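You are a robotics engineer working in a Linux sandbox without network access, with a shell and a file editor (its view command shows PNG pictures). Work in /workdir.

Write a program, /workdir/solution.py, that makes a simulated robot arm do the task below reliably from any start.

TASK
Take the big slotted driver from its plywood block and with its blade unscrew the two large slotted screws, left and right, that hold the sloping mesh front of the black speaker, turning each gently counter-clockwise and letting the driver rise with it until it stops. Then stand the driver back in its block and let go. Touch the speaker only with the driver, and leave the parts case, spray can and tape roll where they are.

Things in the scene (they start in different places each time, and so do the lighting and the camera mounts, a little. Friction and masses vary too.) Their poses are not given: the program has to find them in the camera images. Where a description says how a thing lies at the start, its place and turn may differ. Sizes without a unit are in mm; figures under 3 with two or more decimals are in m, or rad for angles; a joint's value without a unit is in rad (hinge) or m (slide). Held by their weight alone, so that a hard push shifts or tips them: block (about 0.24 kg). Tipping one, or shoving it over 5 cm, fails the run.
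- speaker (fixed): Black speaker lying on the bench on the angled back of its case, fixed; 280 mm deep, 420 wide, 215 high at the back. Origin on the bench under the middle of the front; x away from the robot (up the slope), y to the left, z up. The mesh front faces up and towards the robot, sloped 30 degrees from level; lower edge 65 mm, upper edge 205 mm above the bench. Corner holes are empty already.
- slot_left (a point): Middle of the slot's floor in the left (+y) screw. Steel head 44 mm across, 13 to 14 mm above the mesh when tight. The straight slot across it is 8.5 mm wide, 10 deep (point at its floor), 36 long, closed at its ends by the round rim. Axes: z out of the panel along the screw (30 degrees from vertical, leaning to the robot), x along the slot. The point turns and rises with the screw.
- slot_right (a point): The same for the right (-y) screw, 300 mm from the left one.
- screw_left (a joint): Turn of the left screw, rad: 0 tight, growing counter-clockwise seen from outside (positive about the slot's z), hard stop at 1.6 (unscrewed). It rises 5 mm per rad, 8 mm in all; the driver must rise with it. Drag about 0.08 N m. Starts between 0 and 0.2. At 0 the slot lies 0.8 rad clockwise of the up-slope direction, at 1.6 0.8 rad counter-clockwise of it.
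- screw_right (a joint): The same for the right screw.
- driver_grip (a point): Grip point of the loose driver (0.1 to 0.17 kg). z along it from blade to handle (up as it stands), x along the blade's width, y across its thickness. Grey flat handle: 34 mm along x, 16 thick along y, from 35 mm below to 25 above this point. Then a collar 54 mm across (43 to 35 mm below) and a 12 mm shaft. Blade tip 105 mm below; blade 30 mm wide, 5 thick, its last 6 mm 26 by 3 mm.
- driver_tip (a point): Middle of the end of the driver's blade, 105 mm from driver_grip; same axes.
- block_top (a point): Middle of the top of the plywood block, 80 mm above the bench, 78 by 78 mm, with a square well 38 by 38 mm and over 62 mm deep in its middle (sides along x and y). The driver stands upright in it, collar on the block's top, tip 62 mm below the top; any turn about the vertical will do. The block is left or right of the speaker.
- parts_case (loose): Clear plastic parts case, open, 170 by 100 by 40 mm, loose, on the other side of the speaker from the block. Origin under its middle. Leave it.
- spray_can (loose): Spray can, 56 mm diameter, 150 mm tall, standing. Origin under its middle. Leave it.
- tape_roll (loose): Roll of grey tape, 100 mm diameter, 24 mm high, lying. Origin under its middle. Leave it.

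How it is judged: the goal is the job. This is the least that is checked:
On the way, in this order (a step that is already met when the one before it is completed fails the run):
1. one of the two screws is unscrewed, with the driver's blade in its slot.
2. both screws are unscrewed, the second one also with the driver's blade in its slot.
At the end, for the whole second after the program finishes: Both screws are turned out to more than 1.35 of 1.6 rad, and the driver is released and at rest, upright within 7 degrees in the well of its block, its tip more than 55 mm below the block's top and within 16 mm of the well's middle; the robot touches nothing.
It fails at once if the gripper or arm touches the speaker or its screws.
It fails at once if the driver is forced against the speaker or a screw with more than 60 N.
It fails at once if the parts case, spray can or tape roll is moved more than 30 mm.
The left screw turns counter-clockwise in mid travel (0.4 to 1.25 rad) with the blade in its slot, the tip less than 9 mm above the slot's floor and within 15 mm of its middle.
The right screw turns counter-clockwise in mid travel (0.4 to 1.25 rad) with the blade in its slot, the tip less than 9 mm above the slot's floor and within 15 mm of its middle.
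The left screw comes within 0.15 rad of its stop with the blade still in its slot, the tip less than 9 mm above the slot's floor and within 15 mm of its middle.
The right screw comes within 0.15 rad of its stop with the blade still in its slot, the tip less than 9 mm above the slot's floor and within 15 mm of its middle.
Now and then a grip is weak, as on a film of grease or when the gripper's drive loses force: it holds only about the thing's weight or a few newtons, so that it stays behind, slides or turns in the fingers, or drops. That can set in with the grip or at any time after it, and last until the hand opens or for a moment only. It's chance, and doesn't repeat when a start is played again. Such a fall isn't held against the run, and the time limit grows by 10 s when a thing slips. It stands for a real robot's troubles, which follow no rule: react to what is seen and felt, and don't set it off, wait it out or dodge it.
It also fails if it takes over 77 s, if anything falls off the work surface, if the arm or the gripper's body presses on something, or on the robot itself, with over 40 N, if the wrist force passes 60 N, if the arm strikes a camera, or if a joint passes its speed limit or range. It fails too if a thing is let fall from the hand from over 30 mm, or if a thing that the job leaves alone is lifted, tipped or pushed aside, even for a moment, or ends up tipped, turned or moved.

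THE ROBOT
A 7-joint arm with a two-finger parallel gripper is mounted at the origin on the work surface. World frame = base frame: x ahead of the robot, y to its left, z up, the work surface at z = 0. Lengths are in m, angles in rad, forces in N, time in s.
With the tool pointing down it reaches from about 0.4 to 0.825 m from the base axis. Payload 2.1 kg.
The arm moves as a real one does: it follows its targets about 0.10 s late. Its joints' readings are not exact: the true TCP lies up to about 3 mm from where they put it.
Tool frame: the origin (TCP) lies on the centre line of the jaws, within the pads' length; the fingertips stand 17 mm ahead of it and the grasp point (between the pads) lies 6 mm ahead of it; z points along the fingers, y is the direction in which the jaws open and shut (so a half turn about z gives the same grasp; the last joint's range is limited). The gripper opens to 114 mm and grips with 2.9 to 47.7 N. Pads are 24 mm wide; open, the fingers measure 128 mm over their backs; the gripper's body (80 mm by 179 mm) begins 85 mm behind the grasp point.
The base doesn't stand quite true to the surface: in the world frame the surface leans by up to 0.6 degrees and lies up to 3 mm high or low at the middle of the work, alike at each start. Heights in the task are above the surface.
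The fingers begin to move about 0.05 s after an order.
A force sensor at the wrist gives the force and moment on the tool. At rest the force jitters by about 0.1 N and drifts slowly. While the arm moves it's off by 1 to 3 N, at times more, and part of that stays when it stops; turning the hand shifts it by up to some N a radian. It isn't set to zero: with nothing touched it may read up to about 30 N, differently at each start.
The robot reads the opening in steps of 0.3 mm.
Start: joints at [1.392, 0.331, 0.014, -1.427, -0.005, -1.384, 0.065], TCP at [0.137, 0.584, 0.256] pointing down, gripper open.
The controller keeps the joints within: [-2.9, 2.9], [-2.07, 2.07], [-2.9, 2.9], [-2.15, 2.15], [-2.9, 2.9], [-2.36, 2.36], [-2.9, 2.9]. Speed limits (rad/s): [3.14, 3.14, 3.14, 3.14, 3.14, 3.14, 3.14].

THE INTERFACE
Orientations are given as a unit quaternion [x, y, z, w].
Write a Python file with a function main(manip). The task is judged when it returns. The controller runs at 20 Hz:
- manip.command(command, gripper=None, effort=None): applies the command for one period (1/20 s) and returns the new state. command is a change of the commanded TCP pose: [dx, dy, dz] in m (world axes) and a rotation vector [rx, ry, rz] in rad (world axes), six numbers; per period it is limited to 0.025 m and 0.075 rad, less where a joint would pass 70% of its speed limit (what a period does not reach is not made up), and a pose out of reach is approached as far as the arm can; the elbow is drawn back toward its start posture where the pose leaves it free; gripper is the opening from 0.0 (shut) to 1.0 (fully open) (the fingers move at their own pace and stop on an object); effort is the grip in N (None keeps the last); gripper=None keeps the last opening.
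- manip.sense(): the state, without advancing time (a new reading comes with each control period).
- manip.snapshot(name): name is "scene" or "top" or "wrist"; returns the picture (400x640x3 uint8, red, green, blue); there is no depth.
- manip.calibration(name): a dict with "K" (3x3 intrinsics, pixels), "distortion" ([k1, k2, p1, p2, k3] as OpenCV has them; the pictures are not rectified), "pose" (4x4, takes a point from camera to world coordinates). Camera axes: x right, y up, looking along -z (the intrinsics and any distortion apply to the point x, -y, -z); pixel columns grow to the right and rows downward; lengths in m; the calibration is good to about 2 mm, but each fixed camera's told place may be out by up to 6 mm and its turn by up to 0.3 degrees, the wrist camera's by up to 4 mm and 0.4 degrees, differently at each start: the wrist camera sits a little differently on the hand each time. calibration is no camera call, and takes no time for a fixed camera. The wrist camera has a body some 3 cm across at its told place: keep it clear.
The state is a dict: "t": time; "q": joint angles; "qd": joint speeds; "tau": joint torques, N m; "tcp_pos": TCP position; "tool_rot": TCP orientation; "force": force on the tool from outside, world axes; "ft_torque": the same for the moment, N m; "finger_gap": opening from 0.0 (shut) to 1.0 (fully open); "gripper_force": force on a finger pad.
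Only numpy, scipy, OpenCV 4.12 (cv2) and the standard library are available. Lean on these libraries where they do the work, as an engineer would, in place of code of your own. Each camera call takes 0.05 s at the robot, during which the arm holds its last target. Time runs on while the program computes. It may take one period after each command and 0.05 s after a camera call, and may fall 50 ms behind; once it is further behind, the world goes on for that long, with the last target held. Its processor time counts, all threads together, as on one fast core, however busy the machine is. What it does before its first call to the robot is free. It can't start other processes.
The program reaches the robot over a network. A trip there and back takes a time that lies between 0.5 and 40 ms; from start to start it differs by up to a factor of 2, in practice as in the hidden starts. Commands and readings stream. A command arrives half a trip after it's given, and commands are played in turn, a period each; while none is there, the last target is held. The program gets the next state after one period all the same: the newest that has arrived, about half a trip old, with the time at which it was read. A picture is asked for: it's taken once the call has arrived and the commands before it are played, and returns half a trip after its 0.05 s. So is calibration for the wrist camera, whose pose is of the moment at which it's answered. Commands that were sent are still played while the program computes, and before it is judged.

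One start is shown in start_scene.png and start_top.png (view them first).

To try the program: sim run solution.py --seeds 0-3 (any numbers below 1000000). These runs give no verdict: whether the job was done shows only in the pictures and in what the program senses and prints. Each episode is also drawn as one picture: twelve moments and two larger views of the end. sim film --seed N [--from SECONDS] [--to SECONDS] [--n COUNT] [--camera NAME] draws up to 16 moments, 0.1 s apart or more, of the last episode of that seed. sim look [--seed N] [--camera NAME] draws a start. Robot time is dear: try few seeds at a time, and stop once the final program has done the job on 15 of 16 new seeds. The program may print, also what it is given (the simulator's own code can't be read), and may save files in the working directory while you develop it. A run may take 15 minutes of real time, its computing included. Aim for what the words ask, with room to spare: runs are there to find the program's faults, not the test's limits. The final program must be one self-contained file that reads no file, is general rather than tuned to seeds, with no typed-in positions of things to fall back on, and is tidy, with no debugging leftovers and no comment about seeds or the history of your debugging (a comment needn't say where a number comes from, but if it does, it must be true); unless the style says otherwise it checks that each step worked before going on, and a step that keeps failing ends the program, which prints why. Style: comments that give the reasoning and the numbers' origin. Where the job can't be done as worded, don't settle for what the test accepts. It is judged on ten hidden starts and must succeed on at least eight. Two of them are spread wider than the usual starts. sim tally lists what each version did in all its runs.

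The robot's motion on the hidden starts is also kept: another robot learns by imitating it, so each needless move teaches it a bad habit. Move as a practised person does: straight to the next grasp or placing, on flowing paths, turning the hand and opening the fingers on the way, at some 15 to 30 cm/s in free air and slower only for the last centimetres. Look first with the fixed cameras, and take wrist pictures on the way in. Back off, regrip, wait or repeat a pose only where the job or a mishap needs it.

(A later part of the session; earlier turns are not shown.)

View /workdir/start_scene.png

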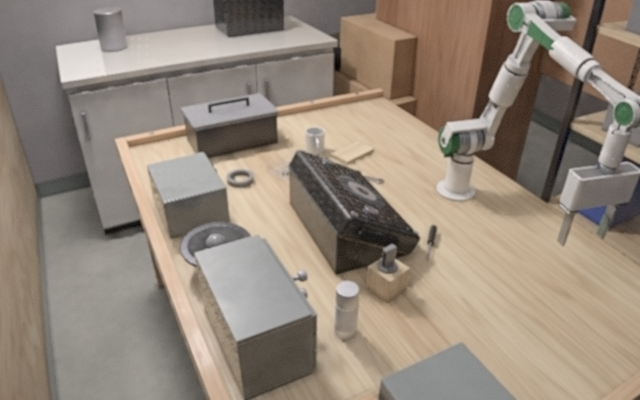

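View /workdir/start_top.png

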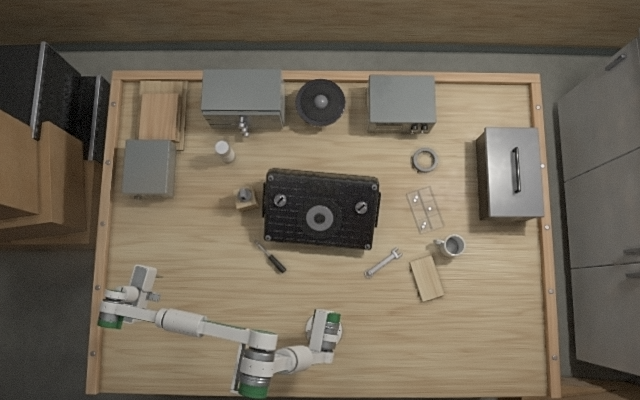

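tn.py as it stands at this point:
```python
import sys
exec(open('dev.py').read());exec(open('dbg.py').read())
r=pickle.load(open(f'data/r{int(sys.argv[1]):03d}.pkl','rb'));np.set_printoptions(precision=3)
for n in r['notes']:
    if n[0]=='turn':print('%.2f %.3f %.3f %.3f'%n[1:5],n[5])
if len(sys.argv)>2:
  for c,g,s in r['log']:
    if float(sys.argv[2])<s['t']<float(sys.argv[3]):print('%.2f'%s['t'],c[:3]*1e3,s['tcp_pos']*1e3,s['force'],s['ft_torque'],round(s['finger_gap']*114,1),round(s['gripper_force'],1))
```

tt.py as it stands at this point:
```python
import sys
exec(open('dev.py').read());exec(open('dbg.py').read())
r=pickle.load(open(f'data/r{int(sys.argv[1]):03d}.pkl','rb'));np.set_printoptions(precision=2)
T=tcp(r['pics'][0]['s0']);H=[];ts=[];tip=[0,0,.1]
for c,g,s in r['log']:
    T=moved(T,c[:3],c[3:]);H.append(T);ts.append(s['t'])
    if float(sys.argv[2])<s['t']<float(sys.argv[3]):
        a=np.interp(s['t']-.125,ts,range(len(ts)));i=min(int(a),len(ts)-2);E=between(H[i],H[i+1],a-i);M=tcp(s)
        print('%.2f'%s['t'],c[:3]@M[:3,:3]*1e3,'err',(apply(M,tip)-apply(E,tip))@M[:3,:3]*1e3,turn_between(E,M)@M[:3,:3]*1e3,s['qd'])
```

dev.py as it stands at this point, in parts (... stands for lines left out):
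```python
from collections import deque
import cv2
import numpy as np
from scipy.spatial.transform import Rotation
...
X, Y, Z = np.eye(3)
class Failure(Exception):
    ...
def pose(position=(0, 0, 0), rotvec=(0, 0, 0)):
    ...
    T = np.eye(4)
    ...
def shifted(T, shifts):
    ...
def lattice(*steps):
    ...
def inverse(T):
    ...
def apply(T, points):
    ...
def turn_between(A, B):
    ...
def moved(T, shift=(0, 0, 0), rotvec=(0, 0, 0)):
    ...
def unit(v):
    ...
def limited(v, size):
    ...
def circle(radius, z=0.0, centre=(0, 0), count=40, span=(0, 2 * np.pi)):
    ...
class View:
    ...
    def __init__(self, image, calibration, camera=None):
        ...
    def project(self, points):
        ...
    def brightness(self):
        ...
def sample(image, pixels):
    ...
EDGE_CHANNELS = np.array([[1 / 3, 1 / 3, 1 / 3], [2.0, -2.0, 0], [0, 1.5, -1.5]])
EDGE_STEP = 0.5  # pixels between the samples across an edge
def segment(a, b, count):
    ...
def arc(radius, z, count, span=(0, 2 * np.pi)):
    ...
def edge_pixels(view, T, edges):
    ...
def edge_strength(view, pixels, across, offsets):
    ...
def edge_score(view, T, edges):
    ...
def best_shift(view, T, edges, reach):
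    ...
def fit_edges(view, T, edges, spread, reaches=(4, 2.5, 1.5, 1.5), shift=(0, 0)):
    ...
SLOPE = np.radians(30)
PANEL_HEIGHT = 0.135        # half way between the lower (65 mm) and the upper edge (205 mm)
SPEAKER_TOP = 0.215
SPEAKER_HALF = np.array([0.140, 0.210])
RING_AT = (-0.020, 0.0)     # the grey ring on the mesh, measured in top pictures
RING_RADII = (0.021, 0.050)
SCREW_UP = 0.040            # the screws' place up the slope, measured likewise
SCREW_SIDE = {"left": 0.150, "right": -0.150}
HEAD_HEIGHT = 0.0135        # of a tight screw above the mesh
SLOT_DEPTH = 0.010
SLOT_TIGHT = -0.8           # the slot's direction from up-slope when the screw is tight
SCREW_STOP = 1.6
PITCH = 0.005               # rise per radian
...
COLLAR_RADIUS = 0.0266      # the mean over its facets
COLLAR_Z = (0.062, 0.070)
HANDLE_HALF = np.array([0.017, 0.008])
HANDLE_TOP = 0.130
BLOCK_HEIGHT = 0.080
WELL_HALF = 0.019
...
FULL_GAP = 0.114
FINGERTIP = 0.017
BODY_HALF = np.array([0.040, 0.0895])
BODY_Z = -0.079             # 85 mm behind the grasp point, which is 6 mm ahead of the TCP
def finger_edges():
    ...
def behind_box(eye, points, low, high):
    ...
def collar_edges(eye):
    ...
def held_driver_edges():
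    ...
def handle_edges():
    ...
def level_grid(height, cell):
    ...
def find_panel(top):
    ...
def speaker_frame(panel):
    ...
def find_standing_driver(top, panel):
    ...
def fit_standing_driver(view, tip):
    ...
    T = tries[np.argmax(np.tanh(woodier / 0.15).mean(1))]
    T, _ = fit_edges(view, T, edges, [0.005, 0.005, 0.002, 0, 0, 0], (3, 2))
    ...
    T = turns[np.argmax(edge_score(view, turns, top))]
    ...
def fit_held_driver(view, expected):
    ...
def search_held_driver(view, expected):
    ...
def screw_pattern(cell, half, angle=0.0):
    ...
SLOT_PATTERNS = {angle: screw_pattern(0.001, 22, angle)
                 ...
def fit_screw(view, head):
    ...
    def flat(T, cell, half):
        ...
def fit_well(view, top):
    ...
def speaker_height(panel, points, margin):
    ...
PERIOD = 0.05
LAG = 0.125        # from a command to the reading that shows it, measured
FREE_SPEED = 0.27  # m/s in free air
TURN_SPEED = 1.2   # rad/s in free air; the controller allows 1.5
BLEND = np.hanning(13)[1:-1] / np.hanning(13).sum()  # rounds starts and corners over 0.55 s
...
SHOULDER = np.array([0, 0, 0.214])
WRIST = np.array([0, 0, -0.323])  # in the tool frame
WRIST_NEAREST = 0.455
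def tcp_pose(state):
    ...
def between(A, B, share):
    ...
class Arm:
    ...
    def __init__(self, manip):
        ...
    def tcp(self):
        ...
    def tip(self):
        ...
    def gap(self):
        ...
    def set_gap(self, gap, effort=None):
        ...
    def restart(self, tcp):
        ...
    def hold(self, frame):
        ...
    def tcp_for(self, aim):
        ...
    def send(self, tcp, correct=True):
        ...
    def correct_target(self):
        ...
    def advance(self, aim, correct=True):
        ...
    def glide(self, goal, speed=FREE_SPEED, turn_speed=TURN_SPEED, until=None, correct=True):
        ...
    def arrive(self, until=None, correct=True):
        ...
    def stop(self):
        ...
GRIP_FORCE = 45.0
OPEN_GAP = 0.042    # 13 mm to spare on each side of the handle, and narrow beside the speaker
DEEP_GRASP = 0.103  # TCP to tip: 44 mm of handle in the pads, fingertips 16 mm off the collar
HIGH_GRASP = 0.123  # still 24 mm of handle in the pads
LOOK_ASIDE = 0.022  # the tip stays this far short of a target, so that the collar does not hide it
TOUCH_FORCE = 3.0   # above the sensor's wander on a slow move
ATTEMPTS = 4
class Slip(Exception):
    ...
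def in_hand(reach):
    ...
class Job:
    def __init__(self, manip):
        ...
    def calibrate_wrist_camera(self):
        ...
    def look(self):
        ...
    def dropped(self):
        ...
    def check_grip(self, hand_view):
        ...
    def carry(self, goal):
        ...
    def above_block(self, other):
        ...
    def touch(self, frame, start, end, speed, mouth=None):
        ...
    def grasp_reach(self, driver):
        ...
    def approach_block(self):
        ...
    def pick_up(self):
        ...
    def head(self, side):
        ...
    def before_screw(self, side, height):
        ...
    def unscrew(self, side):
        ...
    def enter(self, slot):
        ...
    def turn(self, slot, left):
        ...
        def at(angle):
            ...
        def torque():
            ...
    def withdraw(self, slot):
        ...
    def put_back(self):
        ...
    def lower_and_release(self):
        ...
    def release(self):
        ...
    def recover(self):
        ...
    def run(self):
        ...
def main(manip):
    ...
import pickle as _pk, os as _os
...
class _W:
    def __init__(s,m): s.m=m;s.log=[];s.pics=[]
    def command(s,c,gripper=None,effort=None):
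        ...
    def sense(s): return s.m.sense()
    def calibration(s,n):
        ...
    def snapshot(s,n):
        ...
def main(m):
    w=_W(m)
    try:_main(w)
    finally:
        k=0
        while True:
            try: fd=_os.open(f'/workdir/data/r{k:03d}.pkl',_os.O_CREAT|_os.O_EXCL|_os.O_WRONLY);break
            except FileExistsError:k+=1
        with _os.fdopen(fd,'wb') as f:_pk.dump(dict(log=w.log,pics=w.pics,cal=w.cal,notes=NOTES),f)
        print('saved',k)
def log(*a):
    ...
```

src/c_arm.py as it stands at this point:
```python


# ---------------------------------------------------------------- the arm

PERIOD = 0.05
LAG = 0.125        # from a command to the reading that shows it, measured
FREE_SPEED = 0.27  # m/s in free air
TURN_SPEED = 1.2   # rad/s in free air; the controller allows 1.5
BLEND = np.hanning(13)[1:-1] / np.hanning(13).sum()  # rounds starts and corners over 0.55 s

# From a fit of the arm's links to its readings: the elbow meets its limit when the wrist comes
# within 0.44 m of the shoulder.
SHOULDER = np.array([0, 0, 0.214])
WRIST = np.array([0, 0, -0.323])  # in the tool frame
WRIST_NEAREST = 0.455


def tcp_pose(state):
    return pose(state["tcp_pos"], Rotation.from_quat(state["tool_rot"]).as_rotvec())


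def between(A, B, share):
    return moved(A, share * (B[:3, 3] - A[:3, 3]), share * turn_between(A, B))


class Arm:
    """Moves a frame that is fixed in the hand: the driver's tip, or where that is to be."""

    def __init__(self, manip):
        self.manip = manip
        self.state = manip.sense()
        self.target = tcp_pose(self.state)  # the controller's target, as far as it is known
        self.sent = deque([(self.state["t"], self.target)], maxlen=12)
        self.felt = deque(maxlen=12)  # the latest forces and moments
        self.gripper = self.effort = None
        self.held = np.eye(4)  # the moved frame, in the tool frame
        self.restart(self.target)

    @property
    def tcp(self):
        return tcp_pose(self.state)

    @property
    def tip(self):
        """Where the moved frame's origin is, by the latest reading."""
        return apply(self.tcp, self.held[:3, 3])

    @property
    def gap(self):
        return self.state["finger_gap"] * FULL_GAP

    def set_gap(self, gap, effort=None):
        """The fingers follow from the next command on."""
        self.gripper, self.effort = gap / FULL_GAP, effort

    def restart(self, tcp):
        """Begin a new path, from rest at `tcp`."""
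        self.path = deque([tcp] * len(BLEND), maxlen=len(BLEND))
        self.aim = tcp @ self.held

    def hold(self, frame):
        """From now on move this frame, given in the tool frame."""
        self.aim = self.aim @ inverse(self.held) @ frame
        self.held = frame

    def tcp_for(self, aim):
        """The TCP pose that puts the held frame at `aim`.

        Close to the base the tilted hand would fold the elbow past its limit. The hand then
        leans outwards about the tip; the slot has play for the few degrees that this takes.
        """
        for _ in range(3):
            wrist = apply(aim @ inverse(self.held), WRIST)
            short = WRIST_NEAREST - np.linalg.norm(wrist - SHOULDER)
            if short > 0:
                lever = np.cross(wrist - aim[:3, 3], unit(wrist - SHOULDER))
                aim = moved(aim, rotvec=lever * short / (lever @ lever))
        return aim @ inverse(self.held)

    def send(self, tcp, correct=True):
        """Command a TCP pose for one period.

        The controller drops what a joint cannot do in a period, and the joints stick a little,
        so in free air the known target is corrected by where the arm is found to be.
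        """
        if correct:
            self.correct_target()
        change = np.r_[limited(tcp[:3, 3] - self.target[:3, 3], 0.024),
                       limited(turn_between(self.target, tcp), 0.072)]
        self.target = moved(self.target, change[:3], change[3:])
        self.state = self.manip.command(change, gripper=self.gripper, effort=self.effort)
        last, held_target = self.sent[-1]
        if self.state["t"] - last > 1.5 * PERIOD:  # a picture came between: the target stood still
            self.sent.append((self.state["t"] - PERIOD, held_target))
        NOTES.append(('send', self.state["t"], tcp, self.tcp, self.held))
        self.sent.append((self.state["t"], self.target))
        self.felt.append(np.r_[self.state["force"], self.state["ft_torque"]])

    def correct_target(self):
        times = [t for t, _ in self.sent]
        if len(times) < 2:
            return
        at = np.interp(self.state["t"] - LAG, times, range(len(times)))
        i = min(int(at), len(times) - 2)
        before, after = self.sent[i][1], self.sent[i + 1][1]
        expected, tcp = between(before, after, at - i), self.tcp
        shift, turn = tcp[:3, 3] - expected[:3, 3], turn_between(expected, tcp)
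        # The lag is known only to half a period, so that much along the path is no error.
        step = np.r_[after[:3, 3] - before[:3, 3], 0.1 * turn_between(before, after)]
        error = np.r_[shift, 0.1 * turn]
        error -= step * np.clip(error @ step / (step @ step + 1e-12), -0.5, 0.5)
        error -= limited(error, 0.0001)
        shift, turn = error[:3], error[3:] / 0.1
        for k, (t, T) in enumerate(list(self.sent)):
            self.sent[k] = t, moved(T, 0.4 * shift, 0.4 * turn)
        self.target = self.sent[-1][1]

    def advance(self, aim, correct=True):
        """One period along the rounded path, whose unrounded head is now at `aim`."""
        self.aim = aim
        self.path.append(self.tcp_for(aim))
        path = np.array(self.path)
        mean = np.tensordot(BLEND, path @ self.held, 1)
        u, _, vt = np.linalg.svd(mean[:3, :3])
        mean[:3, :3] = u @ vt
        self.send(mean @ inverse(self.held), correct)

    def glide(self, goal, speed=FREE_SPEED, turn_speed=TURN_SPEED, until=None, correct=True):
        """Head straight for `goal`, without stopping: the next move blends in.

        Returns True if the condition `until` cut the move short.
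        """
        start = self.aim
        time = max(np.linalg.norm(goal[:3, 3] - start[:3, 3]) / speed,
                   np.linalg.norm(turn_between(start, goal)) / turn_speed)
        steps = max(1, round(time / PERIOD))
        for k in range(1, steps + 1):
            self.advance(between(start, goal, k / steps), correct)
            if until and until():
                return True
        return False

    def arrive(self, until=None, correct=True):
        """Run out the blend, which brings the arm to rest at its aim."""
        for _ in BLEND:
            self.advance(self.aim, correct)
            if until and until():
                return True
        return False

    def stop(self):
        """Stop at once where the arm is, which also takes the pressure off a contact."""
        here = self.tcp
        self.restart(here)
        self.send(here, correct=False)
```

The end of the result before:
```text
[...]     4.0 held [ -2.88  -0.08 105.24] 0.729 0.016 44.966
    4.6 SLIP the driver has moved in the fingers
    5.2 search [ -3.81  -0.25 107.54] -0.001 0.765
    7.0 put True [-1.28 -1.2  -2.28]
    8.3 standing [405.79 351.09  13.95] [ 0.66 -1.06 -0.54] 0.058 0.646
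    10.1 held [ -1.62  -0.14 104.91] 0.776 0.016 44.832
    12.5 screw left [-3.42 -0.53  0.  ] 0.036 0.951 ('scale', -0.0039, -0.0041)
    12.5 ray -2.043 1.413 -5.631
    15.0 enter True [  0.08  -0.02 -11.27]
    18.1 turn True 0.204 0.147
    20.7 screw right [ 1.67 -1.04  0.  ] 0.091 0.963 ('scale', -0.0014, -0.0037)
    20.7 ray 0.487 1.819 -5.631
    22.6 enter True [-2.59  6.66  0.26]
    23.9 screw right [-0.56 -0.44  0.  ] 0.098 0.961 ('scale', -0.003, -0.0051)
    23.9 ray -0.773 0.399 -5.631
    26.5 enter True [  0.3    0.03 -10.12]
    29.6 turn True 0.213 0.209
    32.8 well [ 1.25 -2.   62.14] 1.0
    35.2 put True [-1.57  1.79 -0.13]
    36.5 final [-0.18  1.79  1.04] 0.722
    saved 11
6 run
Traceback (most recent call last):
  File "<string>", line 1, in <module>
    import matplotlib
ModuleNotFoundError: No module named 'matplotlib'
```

```bash
cd /workdir; cat > tt.py <<'E'
import sys
exec(open('dev.py').read());exec(open('dbg.py').read())
r=pickle.load(open(f'data/r{int(sys.argv[1]):03d}.pkl','rb'));np.set_printoptions(precision=1,linewidth=200)
S=[n for n in r['notes'] if n[0]=='send'];ts=[n[1] for n in S];T=tcp(r['pics'][0]['s0']);tip=[0,0,.1]
for n,(c,g,s) in zip(S,r['log']):
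    T=moved(T,c[:3],c[3:])
    if float(sys.argv[2])<s['t']<float(sys.argv[3]):
        a=np.interp(s['t']-.125,ts,range(len(ts)));i=min(int(a),len(ts)-2);E=between(S[i][2],S[i+1][2],a-i);M=n[3];R=M[:3,:3]
        print('%.2f'%s['t'],'err',(apply(M,tip)-apply(E,tip))@R*1e3,turn_between(E,M)@R*1e3,'corr',(apply(T,tip)-apply(n[2],tip))@R*1e3,turn_between(n[2],T)@R*1e3,s['qd']*100)
E
python3 tt.py 11 20.3 22.7
cat > t13.py <<'E'
exec(open('dev.py').read());exec(open('dbg.py').read())
ims=[]
for k,tt in((7,(6.9,10.2)),(9,(6.5,12.3)),(10,(6.8,21.3,32.1,32.7)),(11,(4.0,4.6))):
    r=pickle.load(open(f'data/r{k:03d}.pkl','rb'));L=[n for n in r['notes'] if n[0]=='look'];P=r['pics'][2:]
    for t in tt:
        i=np.argmin([abs(n[1]-t-.08) for n in L]);n=L[i];v=View(P[i]['im'],r['cal']['wrist'],n[3]);T,q=fit_held_driver(v,n[4]);print(k,n[1],T[:3,3]*1e3,q)
        ims.append(draw(v,T,held_driver_edges(),k=4)[160*4:345*4,255*4:365*4])
sheet(ims,5)
E
python3 t13.py
```

View /workdir/m.png

```text
20.33 err [ 0.4  0.2 -0.5] [ 0.6  0.5 -1.5] corr [-1.4 -0.9  1.3] [-1.1  1.9 -0.4] [-39.7  13.3 -19.2  18.5  39.2 -11.5  41.7]
20.38 err [ 0.4  0.4 -0.3] [ 0.   0.6 -1.8] corr [-1.5 -0.8  1.4] [-1.1  1.8 -0. ] [-39.5  14.5 -18.3  18.2  36.8 -10.8  39.1]
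20.43 err [ 0.5  0.5 -0.1] [-0.6  1.  -3.4] corr [-1.5 -0.8  1.4] [-1.   1.7  0.7] [-37.5  15.1 -14.2  16.1  36.7  -8.6  32.5]
20.48 err [0.4 0.2 0.1] [-0.7  1.2 -5.6] corr [-1.7 -0.8  1.4] [-0.8  1.5  1.9] [-35.   15.8  -9.9  13.1  33.7  -5.2  25.6]
20.53 err [0.3 0.  0.4] [-0.9  1.3 -7.6] corr [-1.8 -0.8  1.3] [-0.6  1.3  2.9] [-31.6  15.6  -4.9   9.1  28.7  -1.   17.8]
20.58 err [-0.   0.1  0.5] [-1.9  1.  -8.8] corr [-1.9 -0.8  1.2] [-0.4  1.   3.9] [-27.5  15.7  -0.2   5.2  21.6  -0.3  12.7]
20.63 err [-0.4  0.7  0.7] [-2.9  0.1 -7.5] corr [-1.9 -0.8  1. ] [0.1 0.9 5.3] [-23.9  15.7   0.4   0.5  25.6   8.7   5.4]
20.68 err [-0.3  1.3  0.8] [-3.2 -0.3 -4.1] corr [-1.7 -1.   0.9] [0.9 1.  7. ] [-20.4  15.2   5.2  -0.1  16.   10.7   0.1]
20.73 err [1.4 1.4 0.2] [-3.6  2.1 -1.8] corr [-1.6 -1.2  0.9] [1.6 1.1 7.7] [-18.   14.5   8.6   0.1  13.5  15.8  -5.5]
20.87 err [ 1.2 -2.  -1.5] [2.8 0.1 7.1] corr [-2.3 -1.5  1. ] [2.3 0.3 7.3] [-4.9  4.6  3.6 -3.4 22.6  3.8 -2.3]
20.92 err [ 0.8 -3.  -1.2] [ 4.  -0.3  7.5] corr [-2.5 -0.7  1.5] [1.  0.6 4.7] [ -4.7   6.6   6.1  -4.    3.7  13.2 -18. ]
20.97 err [ 0.6 -3.8  0.4] [ 5.5 -0.2  5.3] corr [-2.5  0.3  1.1] [-0.3  0.9  3. ] [-11.6  11.2   8.6  -7.6  15.8  13.8  -9. ]
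21.02 err [-0.6 -3.1  1.9] [ 4.  -1.9  3.5] corr [-2.6  1.   1.1] [-1.4  0.8  2.7] [-13.5  13.    9.1  -7.9  11.7  13.4  -8.6]
21.07 err [-1.2 -1.9  2. ] [ 2.  -2.8  2.1] corr [-2.3  1.5  1. ] [-1.9  1.4  2.3] [-14.8  14.3   7.7  -5.2   9.5  14.6 -12.8]
21.12 err [-1.1 -0.5  2. ] [ 0.1 -2.7  1.9] corr [-1.9  1.7  0.9] [-2.   2.2  1.9] [-15.6  15.8   7.1  -2.1  12.   13.3 -14.1]
21.17 err [-0.9  0.6  2. ] [-1.1 -2.4  1.9] corr [-1.6  1.6  0.9] [-1.8  2.6  1.6] [-16.2  17.2   7.2   0.4  14.2  13.6 -15.4]
21.22 err [-1.1  1.6  2.4] [-2.2 -2.5  2.2] corr [-1.3  1.4  0.8] [-1.5  3.   1.2] [-16.8  18.6   7.   -0.4  16.1   9.5 -16.4]
21.27 err [-2.9  2.9  3.3] [-3.8 -5.5  2.7] corr [-0.8  0.9  0.6] [-0.9  3.6  0.8] [-17.5  20.1   7.2   3.   17.5   5.8 -16.9]
21.32 err [-3.3  3.4  3.6] [-4.3 -6.1  2.9] corr [ 0.3  0.  -0.2] [0.2 5.4 0.2] [-18.4  20.3   7.9  10.2  18.1   7.9 -17.1]
21.37 err [-2.1  2.9  3.1] [-3.6 -4.1  2.6] corr [ 1.2 -0.8 -0.9] [ 1.2  6.8 -0.4] [-19.1  19.6   8.9  13.9  17.6   6.1 -16.6]
21.42 err [-0.4  2.1  2.2] [-2.6 -1.4  2.2] corr [ 1.4 -1.2 -1.2] [ 1.7  7.1 -0.8] [-19.5  18.1   9.7  14.5  16.5   5.  -15.2]
21.47 err [1.2 1.5 1.2] [-1.6  1.2  2.1] corr [ 1.4 -1.5 -1.2] [ 2.   6.8 -1.1] [-19.7  16.6  10.5  12.5  14.8   4.7 -13.7]
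21.52 err [2.3 1.3 0.4] [-1.   2.9  2.3] corr [ 1.2 -1.7 -1.1] [ 2.2  6.3 -1.4] [-20.9  15.1  12.2   9.2  13.3   4.3 -12.2]
21.57 err [ 2.9  1.7 -0.1] [-1.6  3.9  2.1] corr [ 0.7 -2.  -0.8] [ 2.4  5.5 -1.9] [-16.   13.1  10.6   5.8   4.3   3.9 -10.3]
21.62 err [ 3.2  3.  -0.3] [-5.4  4.3 -2.8] corr [ 0.1 -2.4 -0.5] [ 2.9  4.6 -2.3] [-14.2  11.5  11.5   2.7   0.2   6.3 -12. ]
21.67 err [ 2.7  2.3 -0.2] [-4.2  3.6 -2.3] corr [-0.5 -3.3 -0.3] [ 4.7  3.6 -0.8] [-12.5   9.   12.3  -0.   11.7   5.6  -5.6]
21.72 err [ 2.   0.9 -0. ] [-2.1  2.2 -1.9] corr [-1.  -3.6 -0.3] [ 5.4  3.1 -0.2] [-11.6   6.9  13.4   0.   10.5   6.5  -4.9]
21.77 err [ 2.1 -1.3 -0.2] [ 0.7  2.4 -2.2] corr [-1.2 -3.5 -0.3] [ 5.2  3.  -0.2] [-10.9   5.   14.9   0.1   8.3   7.1  -3.8]
21.82 err [ 2.2 -3.7 -0.4] [ 3.5  2.4 -3.6] corr [-1.6 -2.8 -0.2] [4.4 2.4 0.2] [-10.5   3.8  16.3  -0.    5.5   5.9  -2.9]
21.87 err [ 2.2 -6.3 -0.3] [ 6.   2.7 -5.8] corr [-2.1 -1.6 -0.1] [3.3 1.9 1.3] [-4.1  3.4 10.4 -2.3  6.4  7.  -0.8]
21.92 err [ 0.6 -8.1 -0. ] [ 8.4  0.4 -6.3] corr [-2.6  0.1 -0.3] [1.8 1.3 2.9] [-10.3   2.2  10.3  -5.4  18.8   2.   -1.4]
21.97 err [-0.9 -8.   0.3] [ 9.9 -1.8  4.1] corr [-2.2  1.9 -0.5] [-0.2  1.8  4.2] [-11.8   1.5   7.4  -6.4  -2.8   4.    4.5]
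22.02 err [-1.2 -5.   0.2] [ 7.1 -1.9  1.7] corr [-1.7  3.2 -0.7] [-2.2  2.8  1. ] [-12.6   0.9   5.7  -5.1  -7.7   3.1 -16.9]
22.07 err [-0.7 -1.  -0.2] [ 1.5 -1.  -0.8] corr [-1.4  3.3 -0.7] [-2.7  3.1  0.6] [-13.2   1.    6.5  -3.9 -12.3   3.4  -7.5]
22.12 err [ 0.3  2.6 -0.6] [-3.3  0.6 -1.9] corr [-1.5  3.1 -0.4] [-2.3  3.   2.1] [-18.    1.1   8.   -2.7   6.3   3.4   1.7]
22.17 err [ 1.3  5.3 -0.9] [-5.1  2.1  2. ] corr [-1.7  2.1 -0.2] [-1.   2.7  2.5] [-10.2   1.2   4.3  -2.3  -8.6   2.7   0.1]
22.22 err [ 1.9  7.4 -1.2] [-6.7  2.9  5.1] corr [-2.1  0.5  0. ] [0.4 1.9 1. ] [-9.2  1.4  4.1 -2.2 -2.   2.6  0.1]
22.27 err [ 2.1  8.4 -1.2] [-7.8  3.4  6.2] corr [-2.6 -1.3  0.1] [ 1.8  1.2 -1.1] [-8.1  0.9 10.4 -1.9  2.   3.1  3. ]
22.32 err [ 1.2  6.  -0.8] [-5.1  1.9  5.5] corr [-3.  -2.8  0.2] [ 3.2  0.6 -2.3] [-5.7  0.3 14.8 -1.2  4.3  1.  -1.4]
22.37 err [ 0.1  2.7 -0.3] [-2.3  0.1  2.1] corr [-2.9 -3.2  0.3] [ 3.5  0.6 -2.6] [-5.8  0.  16.7 -0.7  1.9  1.5  0.4]
22.42 err [-1.1 -0.9  0.3] [ 0.6 -1.7 -2.3] corr [-2.8 -3.2  0.3] [ 3.5  0.9 -2.5] [-6.3 -0.  18.8 -0.9  0.8  1.4  1.1]
22.47 err [-2.4 -4.8  1.2] [ 3.8 -3.6 -6.2] corr [-2.4 -2.7  0.3] [ 3.1  1.4 -1.6] [ 2.1 -0.6  9.5 -1.   1.6  0.9  2.7]
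22.52 err [-2.7 -6.9  1.1] [ 6.6 -4.4 -2.8] corr [-1.7 -1.  -0.1] [1.8 2.5 0.4] [-9.2  0.3  6.   0.8  3.2 -0.6 19.9]
22.57 err [-2.6 -6.6  1. ] [ 8.7 -4.6  1.1] corr [-1.7 -1.  -0.1] [1.8 2.5 0.4] [-10.7   0.2   5.2  -0.3   2.1   0.6  19.1]
22.62 err [-1.3 -5.   0.8] [ 7.  -2.7  0.9] corr [-1.7 -1.  -0.1] [1.8 2.5 0.4] [-14.8  -0.1   9.4  -0.4   0.6  -0.9   3. ]
22.67 err [0.6 0.  0.3] [2.2 0.3 6.2] corr [-1.7 -1.  -0.1] [1.8 2.5 0.4] [-5.2 -0.3  2.  -1.9 -5.  -1.4  7.4]
7 6.9667 [ 1.69 -0.23 98.56] 0.7411764705882353
7 10.2833 [ -2.48  -0.43 101.36] 0.6823529411764706
9 6.6167 [ 1.32 -0.08 98.6 ] 0.788235294117647
9 12.3917 [-1.2  -0.11 99.72] 0.6235294117647059
10 6.8667 [ 1.91 -0.14 99.37] 0.5176470588235295
10 21.35 [ 1.02 -0.2  95.94] 0.6235294117647059
10 32.2333 [  1.    -0.14 103.45] 0.611764705882353
10 32.7667 [  0.35  -0.28 100.57] 0.6352941176470588
11 4.1167 [ -2.88  -0.08 105.24] 0.7294117647058823
11 4.65 [ -3.7   -0.17 104.49] 0.7176470588235294
```

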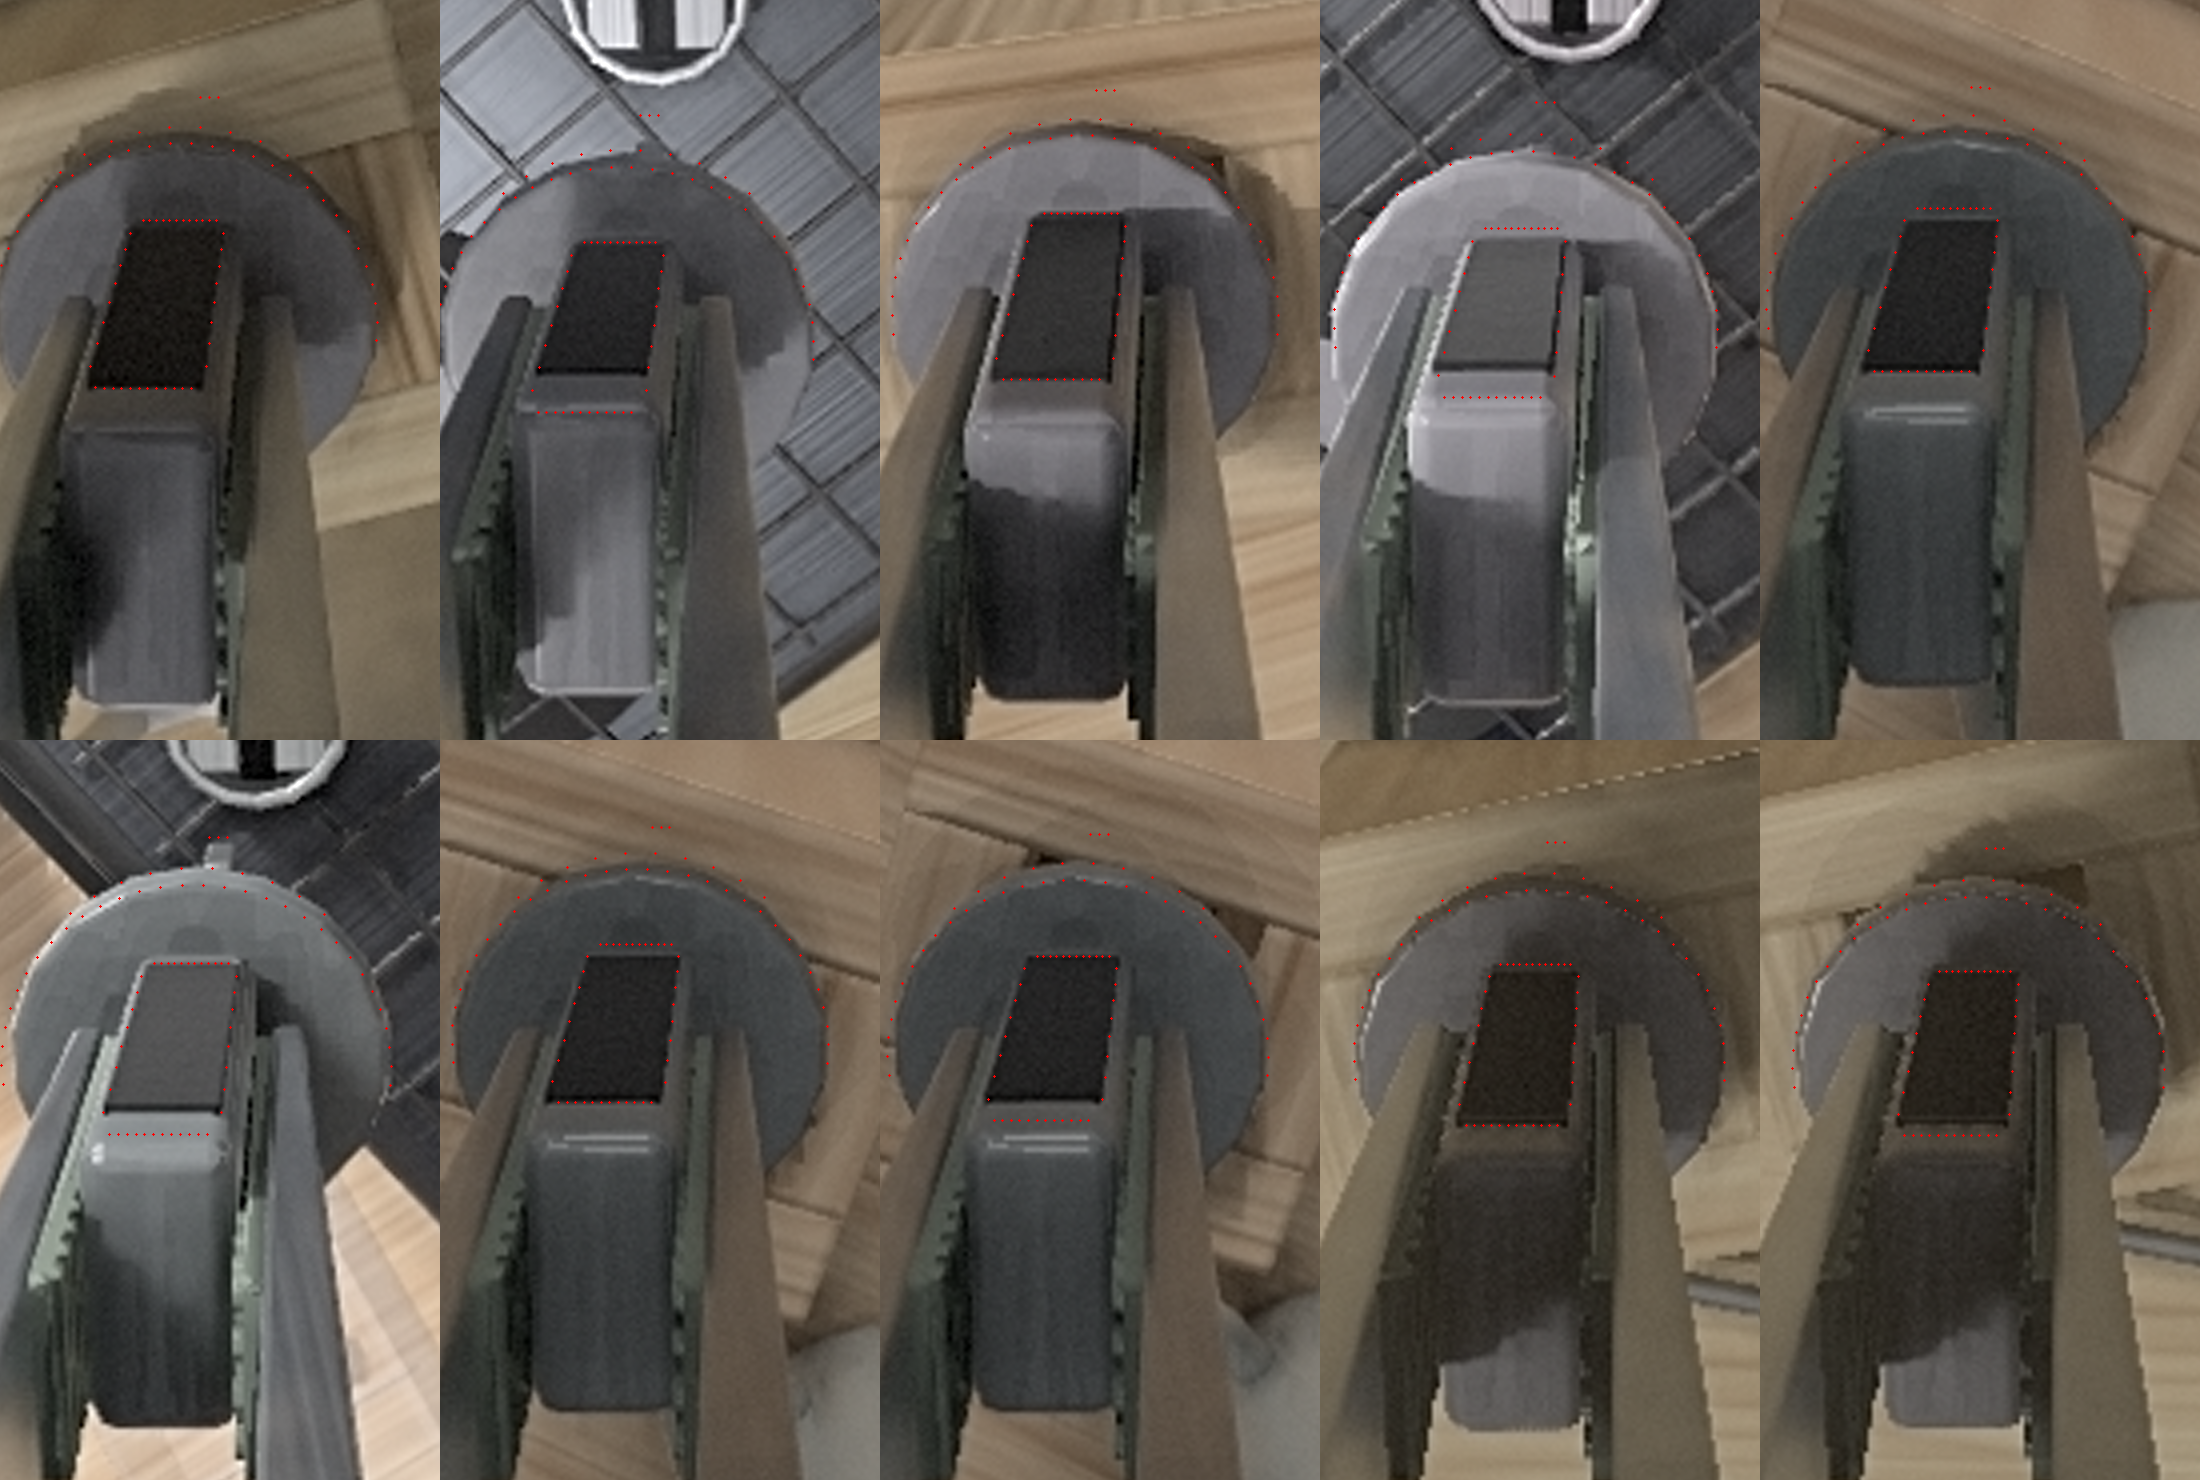

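```bash
cd /workdir; cat > t14.py <<'E'
exec(open('dev.py').read());exec(open('dbg.py').read())
from scipy import signal
from scipy.optimize import least_squares
np.set_printoptions(precision=3)
for k,(a,b) in ((11,(18.8,22.5)),(11,(11,14.3)),(7,(20,23.7)),(9,(33.5,37.1)),(4,(7.2,10.5)),(1,(7.2,11.4)),(1,(0.6,5.8)),(8,(13,16.5)),(6,(21.5,26))):
    r=pickle.load(open(f'data/r{k:03d}.pkl','rb'));T=tcp(r['pics'][0]['s0']);C=[];M=[];ts=[]
    for c,g,s in r['log']:
        T=moved(T,c[:3],c[3:]);C.append(apply(T,[0,0,.1]));M.append(apply(tcp(s),[0,0,.1]));ts.append(s['t'])
    ts=np.array(ts);C=np.array(C);M=np.array(M);cyl=lambda P:np.c_[np.arctan2(P[:,1],P[:,0])*.55,np.hypot(P[:,0],P[:,1]),P[:,2]]
    C=cyl(C);M=cyl(M);tt=np.arange(a-1.5,b,.005);sel=(ts>a)&(ts<b)
    kt=np.c_[ts-.0499,ts].ravel();kc=np.stack([np.vstack([C[:1],C[:-1]]),C],1).reshape(-1,3)
    for ax in range(3):
        u=np.interp(tt,kt,kc[:,ax])
        def res(p):
            w,z,d,zero,off=p;bb,aa,_=signal.cont2discrete(([zero*w*w,w*w],[1,2*z*w,w*w]),.005,'bilinear');y=signal.lfilter(bb.ravel(),aa,u-u[0])+u[0]
            return (np.interp(ts[sel]-d,tt,y)-M[sel,ax])*1e3+off
        f=least_squares(res,[14,.5,.07,0.02,0],bounds=([3,.02,0,0,-20],[80,3,.3,.3,20]));print(k,a,'try'[ax],f.x,f.fun.std().round(2))
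E
python3 t14.py; python3 tn.py 10 6.0 7.4 | tail -26
```

```text
11 18.8 t [14.638  0.265  0.102  0.014 -1.02 ] 1.54
11 18.8 r [6.228 0.718 0.    0.116 0.838] 1.06
11 18.8 y [6.014 0.514 0.007 0.076 0.71 ] 0.99
11 11 t [10.205  0.489  0.058  0.049 -1.211] 0.55
11 11 r [ 5.633  0.983  0.075  0.3   -0.028] 0.63
11 11 y [6.269 1.013 0.048 0.265 0.362] 1.07
7 20 t [17.929  0.329  0.098  0.    -0.977] 2.21
7 20 r [9.033 1.39  0.12  0.3   0.458] 0.68
7 20 y [5.79  1.049 0.049 0.3   1.139] 1.51
9 33.5 t [14.     0.554  0.038  0.    -1.397] 2.01
9 33.5 r [7.5   1.191 0.095 0.3   0.586] 0.74
9 33.5 y [6.378 1.09  0.063 0.3   0.45 ] 1.18
4 7.2 t [18.143  3.     0.104  0.3   -0.574] 1.43
4 7.2 r [7.568 1.209 0.098 0.3   0.87 ] 0.79
4 7.2 y [6.329 1.083 0.06  0.3   0.503] 1.15
1 7.2 t [17.927  3.     0.118  0.3   -1.037] 1.12
1 7.2 r [6.258 1.062 0.095 0.3   0.724] 0.75
1 7.2 y [6.182 1.072 0.073 0.3   0.514] 1.15
1 0.6 t [13.214  0.563  0.097  0.065 -0.184] 1.53
1 0.6 r [ 5.269  1.013  0.046  0.3   -0.688] 1.17
1 0.6 y [10.134  1.77   0.086  0.3    0.21 ] 1.05
8 13 t [42.12   0.108  0.161  0.027 -1.649] 0.86
8 13 r [5.489 0.796 0.    0.153 0.783] 0.77
8 13 y [5.049 0.553 0.    0.142 0.879] 1.15
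6 21.5 t [ 8.625  1.14   0.077  0.236 -1.318] 1.04
6 21.5 r [8.015 1.142 0.074 0.262 0.024] 0.64
6 21.5 y [11.548  2.063  0.068  0.3   -0.553] 0.95
18.67 1.775 1.678 0.156 [ 7.791 -6.777 -1.82  -0.655 -0.423 -0.254]
6.03 [-0.02   0.006 -4.854] [ 393.517 -431.052  153.154] [ 2.491 -9.605  0.886] [-0.213 -0.063 -0.065] 41.9 0.0
6.08 [-0.033 -0.029 -4.367] [ 393.564 -430.918  147.664] [  2.581 -10.434   0.492] [-0.209 -0.067 -0.055] 41.9 0.0
6.13 [-0.047 -0.051 -3.749] [ 393.587 -430.811  142.512] [ 2.003 -9.589  0.838] [-0.207 -0.07  -0.07 ] 41.9 0.0
6.18 [-0.042 -0.055 -3.037] [ 393.577 -430.757  137.823] [ 2.157 -8.819  0.188] [-0.202 -0.059 -0.061] 41.9 0.0
6.23 [-0.03 -0.05 -2.29] [ 393.539 -430.741  133.723] [ 1.594 -8.661  1.287] [-0.215 -0.063 -0.06 ] 41.9 0.0
6.28 [-0.019 -0.044 -1.582] [ 393.497 -430.754  130.315] [ 1.707 -9.842  1.59 ] [-0.209 -0.064 -0.064] 41.9 0.0
6.33 [-0.014 -0.04  -0.978] [ 393.466 -430.793  127.659] [ 2.212 -9.417  1.107] [-0.212 -0.075 -0.062] 41.9 0.0
6.38 [-0.01  -0.028 -0.509] [ 393.45  -430.85   125.744] [ 2.475 -9.561  0.801] [-0.213 -0.065 -0.063] 41.9 0.0
6.43 [-0.012 -0.023 -0.233] [ 393.455 -430.917  124.494] [ 2.84  -9.305  1.241] [-0.215 -0.07  -0.062] 41.9 0.0
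6.48 [-0.021 -0.019 -0.186] [ 393.463 -431.001  123.741] [ 2.26  -9.339  1.612] [-0.211 -0.064 -0.066] 41.4 0.0
6.53 [-0.022  0.001 -0.175] [ 393.462 -431.077  123.1  ] [ 2.294 -9.62   1.225] [-0.206 -0.074 -0.067] 37.3 0.0
6.58 [0. 0. 0.] [ 393.419 -431.07   122.524] [ 2.54  -9.522  1.176] [-0.206 -0.074 -0.063] 31.6 0.0
6.63 [0. 0. 0.] [ 393.353 -431.033  121.975] [ 3.096 -9.613  2.022] [-0.202 -0.072 -0.071] 25.3 0.0
6.68 [0. 0. 0.] [ 393.29  -430.989  121.487] [ 2.902 -9.372  1.228] [-0.205 -0.083 -0.066] 18.4 0.0
6.73 [0. 0. 0.] [ 393.576 -431.364  121.42 ] [  3.043 -10.634   2.403] [-0.343 -0.198 -0.072] 15.8 44.9
6.78 [0. 0. 0.] [ 393.559 -431.359  121.461] [ 2.721 -9.865  1.748] [-0.28  -0.131 -0.056] 15.8 44.9
6.92 [-0.073  0.103  0.363] [ 393.312 -431.027  121.496] [ 2.771 -9.724  0.665] [-0.27  -0.104 -0.065] 15.8 44.8
6.97 [ 0.038 -0.049  0.507] [ 393.206 -430.828  121.524] [ 2.396 -9.821  0.403] [-0.248 -0.086 -0.065] 15.8 44.8
7.02 [ 0.059 -0.098  0.991] [ 393.051 -430.467  121.646] [ 2.362 -9.31  -0.153] [-0.2   -0.058 -0.071] 15.8 44.8
7.07 [ 0.09  -0.188  1.781] [ 393.132 -430.533  122.205] [ 2.012 -9.607 -0.285] [-0.211 -0.057 -0.068] 15.8 44.8
7.12 [ 0.015 -0.065  2.733] [ 393.191 -430.69   123.164] [ 2.62  -9.994 -0.159] [-0.244 -0.098 -0.072] 15.8 44.8
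7.17 [ 0.008 -0.025  3.835] [ 392.644 -430.23   124.332] [ 2.448 -9.688 -0.634] [-0.212 -0.074 -0.065] 15.8 44.8
7.22 [ 0.236 -0.263  4.82 ] [ 391.862 -429.581  126.048] [ 2.606 -9.404 -0.653] [-0.203 -0.059 -0.066] 15.8 44.8
7.27 [ 0.481 -0.482  5.667] [ 391.209 -429.003  129.166] [ 2.971 -9.36  -0.278] [-0.204 -0.054 -0.066] 15.8 44.8
7.32 [ 0.559 -0.555  6.224] [ 391.089 -428.899  133.854] [ 2.804 -8.782  0.01 ] [-0.203 -0.053 -0.065] 15.8 44.8
```

```bash
cd /workdir; python3 - <<'E'
s=open('src/c_arm.py').read()
a=s.index("        expected, tcp = between");b=s.index("        self.target = self.sent[-1][1]")
s=s[:a]+'''        expected, tip = between(before, after, at - i), self.held[:3, 3]
        shift, turn = self.tip - apply(expected, tip), turn_between(expected, self.tcp)
        # The lag is known only to half a period, so that much along the path is no error.
        step = apply(after, tip) - apply(before, tip)
        shift -= step * np.clip(shift @ step / (step @ step + 1e-12), -0.5, 0.5)
        turn -= limited(turn, 0.012 + 0.5 * np.linalg.norm(turn_between(before, after)))
        for k, (t, T) in enumerate(list(self.sent)):
            self.sent[k] = t, moved(T @ self.held, GAIN * shift, GAIN * turn) @ inverse(self.held)
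'''+s[b:]
s=s.replace("FREE_SPEED = 0.27","GAIN = 0.1\nFREE_SPEED = 0.27")
open('src/c_arm.py','w').write(s)
E
cat > src/x_ex3.py <<'E'

def main(manip):
    global GAIN
    j=Job(manip);arm=j.arm;arm.hold(in_hand(.103-.03));arm.hold(in_hand(.103));arm.set_gap(.016)
    arm.glide(moved(arm.aim,[.3,-.2,.12]))
    for g in(0,.06,.12):
      GAIN=g
      for side in('left','right'):
        arm.glide(j.before_screw(side,.09));arm.glide(j.before_screw(side,.045),.08);j.look()
        slot=j.head(side)@pose([.002,.002,0],-.7*Z)
        arm.glide(slot@pose([0,0,.022]),.08);arm.glide(slot@pose([0,0,.009]),.04);o=[]
        for k in range(32):
            arm.advance(slot@pose([0,0,.009-k*.0008]));o.append(apply(inverse(slot),arm.tip)*1e3)
        o=np.array(o)[4::2]
        with np.printoptions(precision=1,suppress=True,linewidth=200):print(g,side);print(o.T)
        arm.glide(slot@pose([0,0,.03],1.5*Z))
E
cat src/a_core.py src/b_scene.py src/c_arm.py src/d_job.py src/x_ex3.py devwrap.py > ex3.py; sim run ex3.py --seeds 9
```

```text
seed 9: ran (35.95 s, 0.06 s of it while the program computed)
  peaks (forces smoothed over 0.04 s; joint_speed as a share of its limit): {'wrist_N': 1.41, 'joint_speed': 0.63}
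  printed:
    0.0 mount [ 0.84  2.26 -0.07] 0.861
    0 left
    [[ 1.3  1.7  2.2  2.8  3.1  2.6  1.9  1.5  1.3  1.2  1.1  1.   1.   1. ]
     [-0.7  0.4  1.1  1.5  1.3  0.6  0.4  0.3  0.2  0.2  0.2  0.1  0.1  0.1]
     [13.6 10.8  8.8  7.3  5.7  3.7  1.9  0.1 -1.5 -3.2 -4.8 -6.4 -8.  -9.6]]
    0 right
    [[-0.3  1.6  3.3  3.3  2.5  1.8  1.5  1.3  1.1  1.1  1.   1.   1.   1. ]
     [ 3.5  4.1  2.6  0.1 -0.   0.2  0.2  0.2  0.2  0.2  0.2  0.2  0.2  0.1]
     [13.2 10.7  9.2  7.4  5.4  3.5  1.8  0.1 -1.6 -3.2 -4.8 -6.4 -8.1 -9.7]]
    0.06 left
    [[ 2.5  1.8  0.9  0.5  0.3  0.2  0.2  0.1  0.1  0.1  0.1  0.1  0.   0. ]
     [-1.7 -0.5  0.3  0.8  1.   1.   0.9  0.8  0.7  0.7  0.6  0.5  0.5  0.4]
     [14.4 11.2  8.9  7.2  5.7  4.1  2.5  0.9 -0.7 -2.3 -3.9 -5.5 -7.1 -8.7]]
    0.06 right
    [[-0.   1.   1.3  1.1  1.1  1.3  1.2  0.5 -0.5 -1.5 -1.1 -0.4  0.5  0.5]
     [ 0.9  3.   5.6  4.1  0.9 -2.  -3.  -1.9  0.5  2.4  1.4 -0.2 -2.  -2.1]
     [14.5 11.5  9.4  7.6  6.   4.6  3.   1.1 -1.1 -3.  -4.5 -5.8 -7.1 -8.7]]
    0.12 left
    [[ 1.3  2.2  1.6  0.6 -0.1 -0.4 -0.3 -0.2 -0.2 -0.1 -0.1 -0.1 -0.1 -0.1]
     [-0.2 -0.7 -0.   0.7  1.   0.8  0.8  0.7  0.7  0.5  0.4  0.4  0.3  0.2]
     [14.7 11.5  9.2  7.5  5.9  4.2  2.6  1.  -0.6 -2.2 -3.8 -5.4 -7.  -8.6]]
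    0.12 right
    [[ 0.4  1.4  1.5  1.   0.9  1.2  1.2  0.7 -0.6 -2.1 -2.  -0.7  0.6  1.1]
     [ 1.   3.3  5.8  3.4 -0.2 -3.4 -4.6 -3.5 -0.2  3.9  3.6  0.6 -2.4 -3.6]
     [14.7 11.8  9.6  7.7  6.1  4.7  3.2  1.3 -0.9 -3.4 -5.  -6.1 -7.  -8.3]]
    saved 12
seed 9 drawn, picture: /workdir/pics/film_38_9.png
1 run
```

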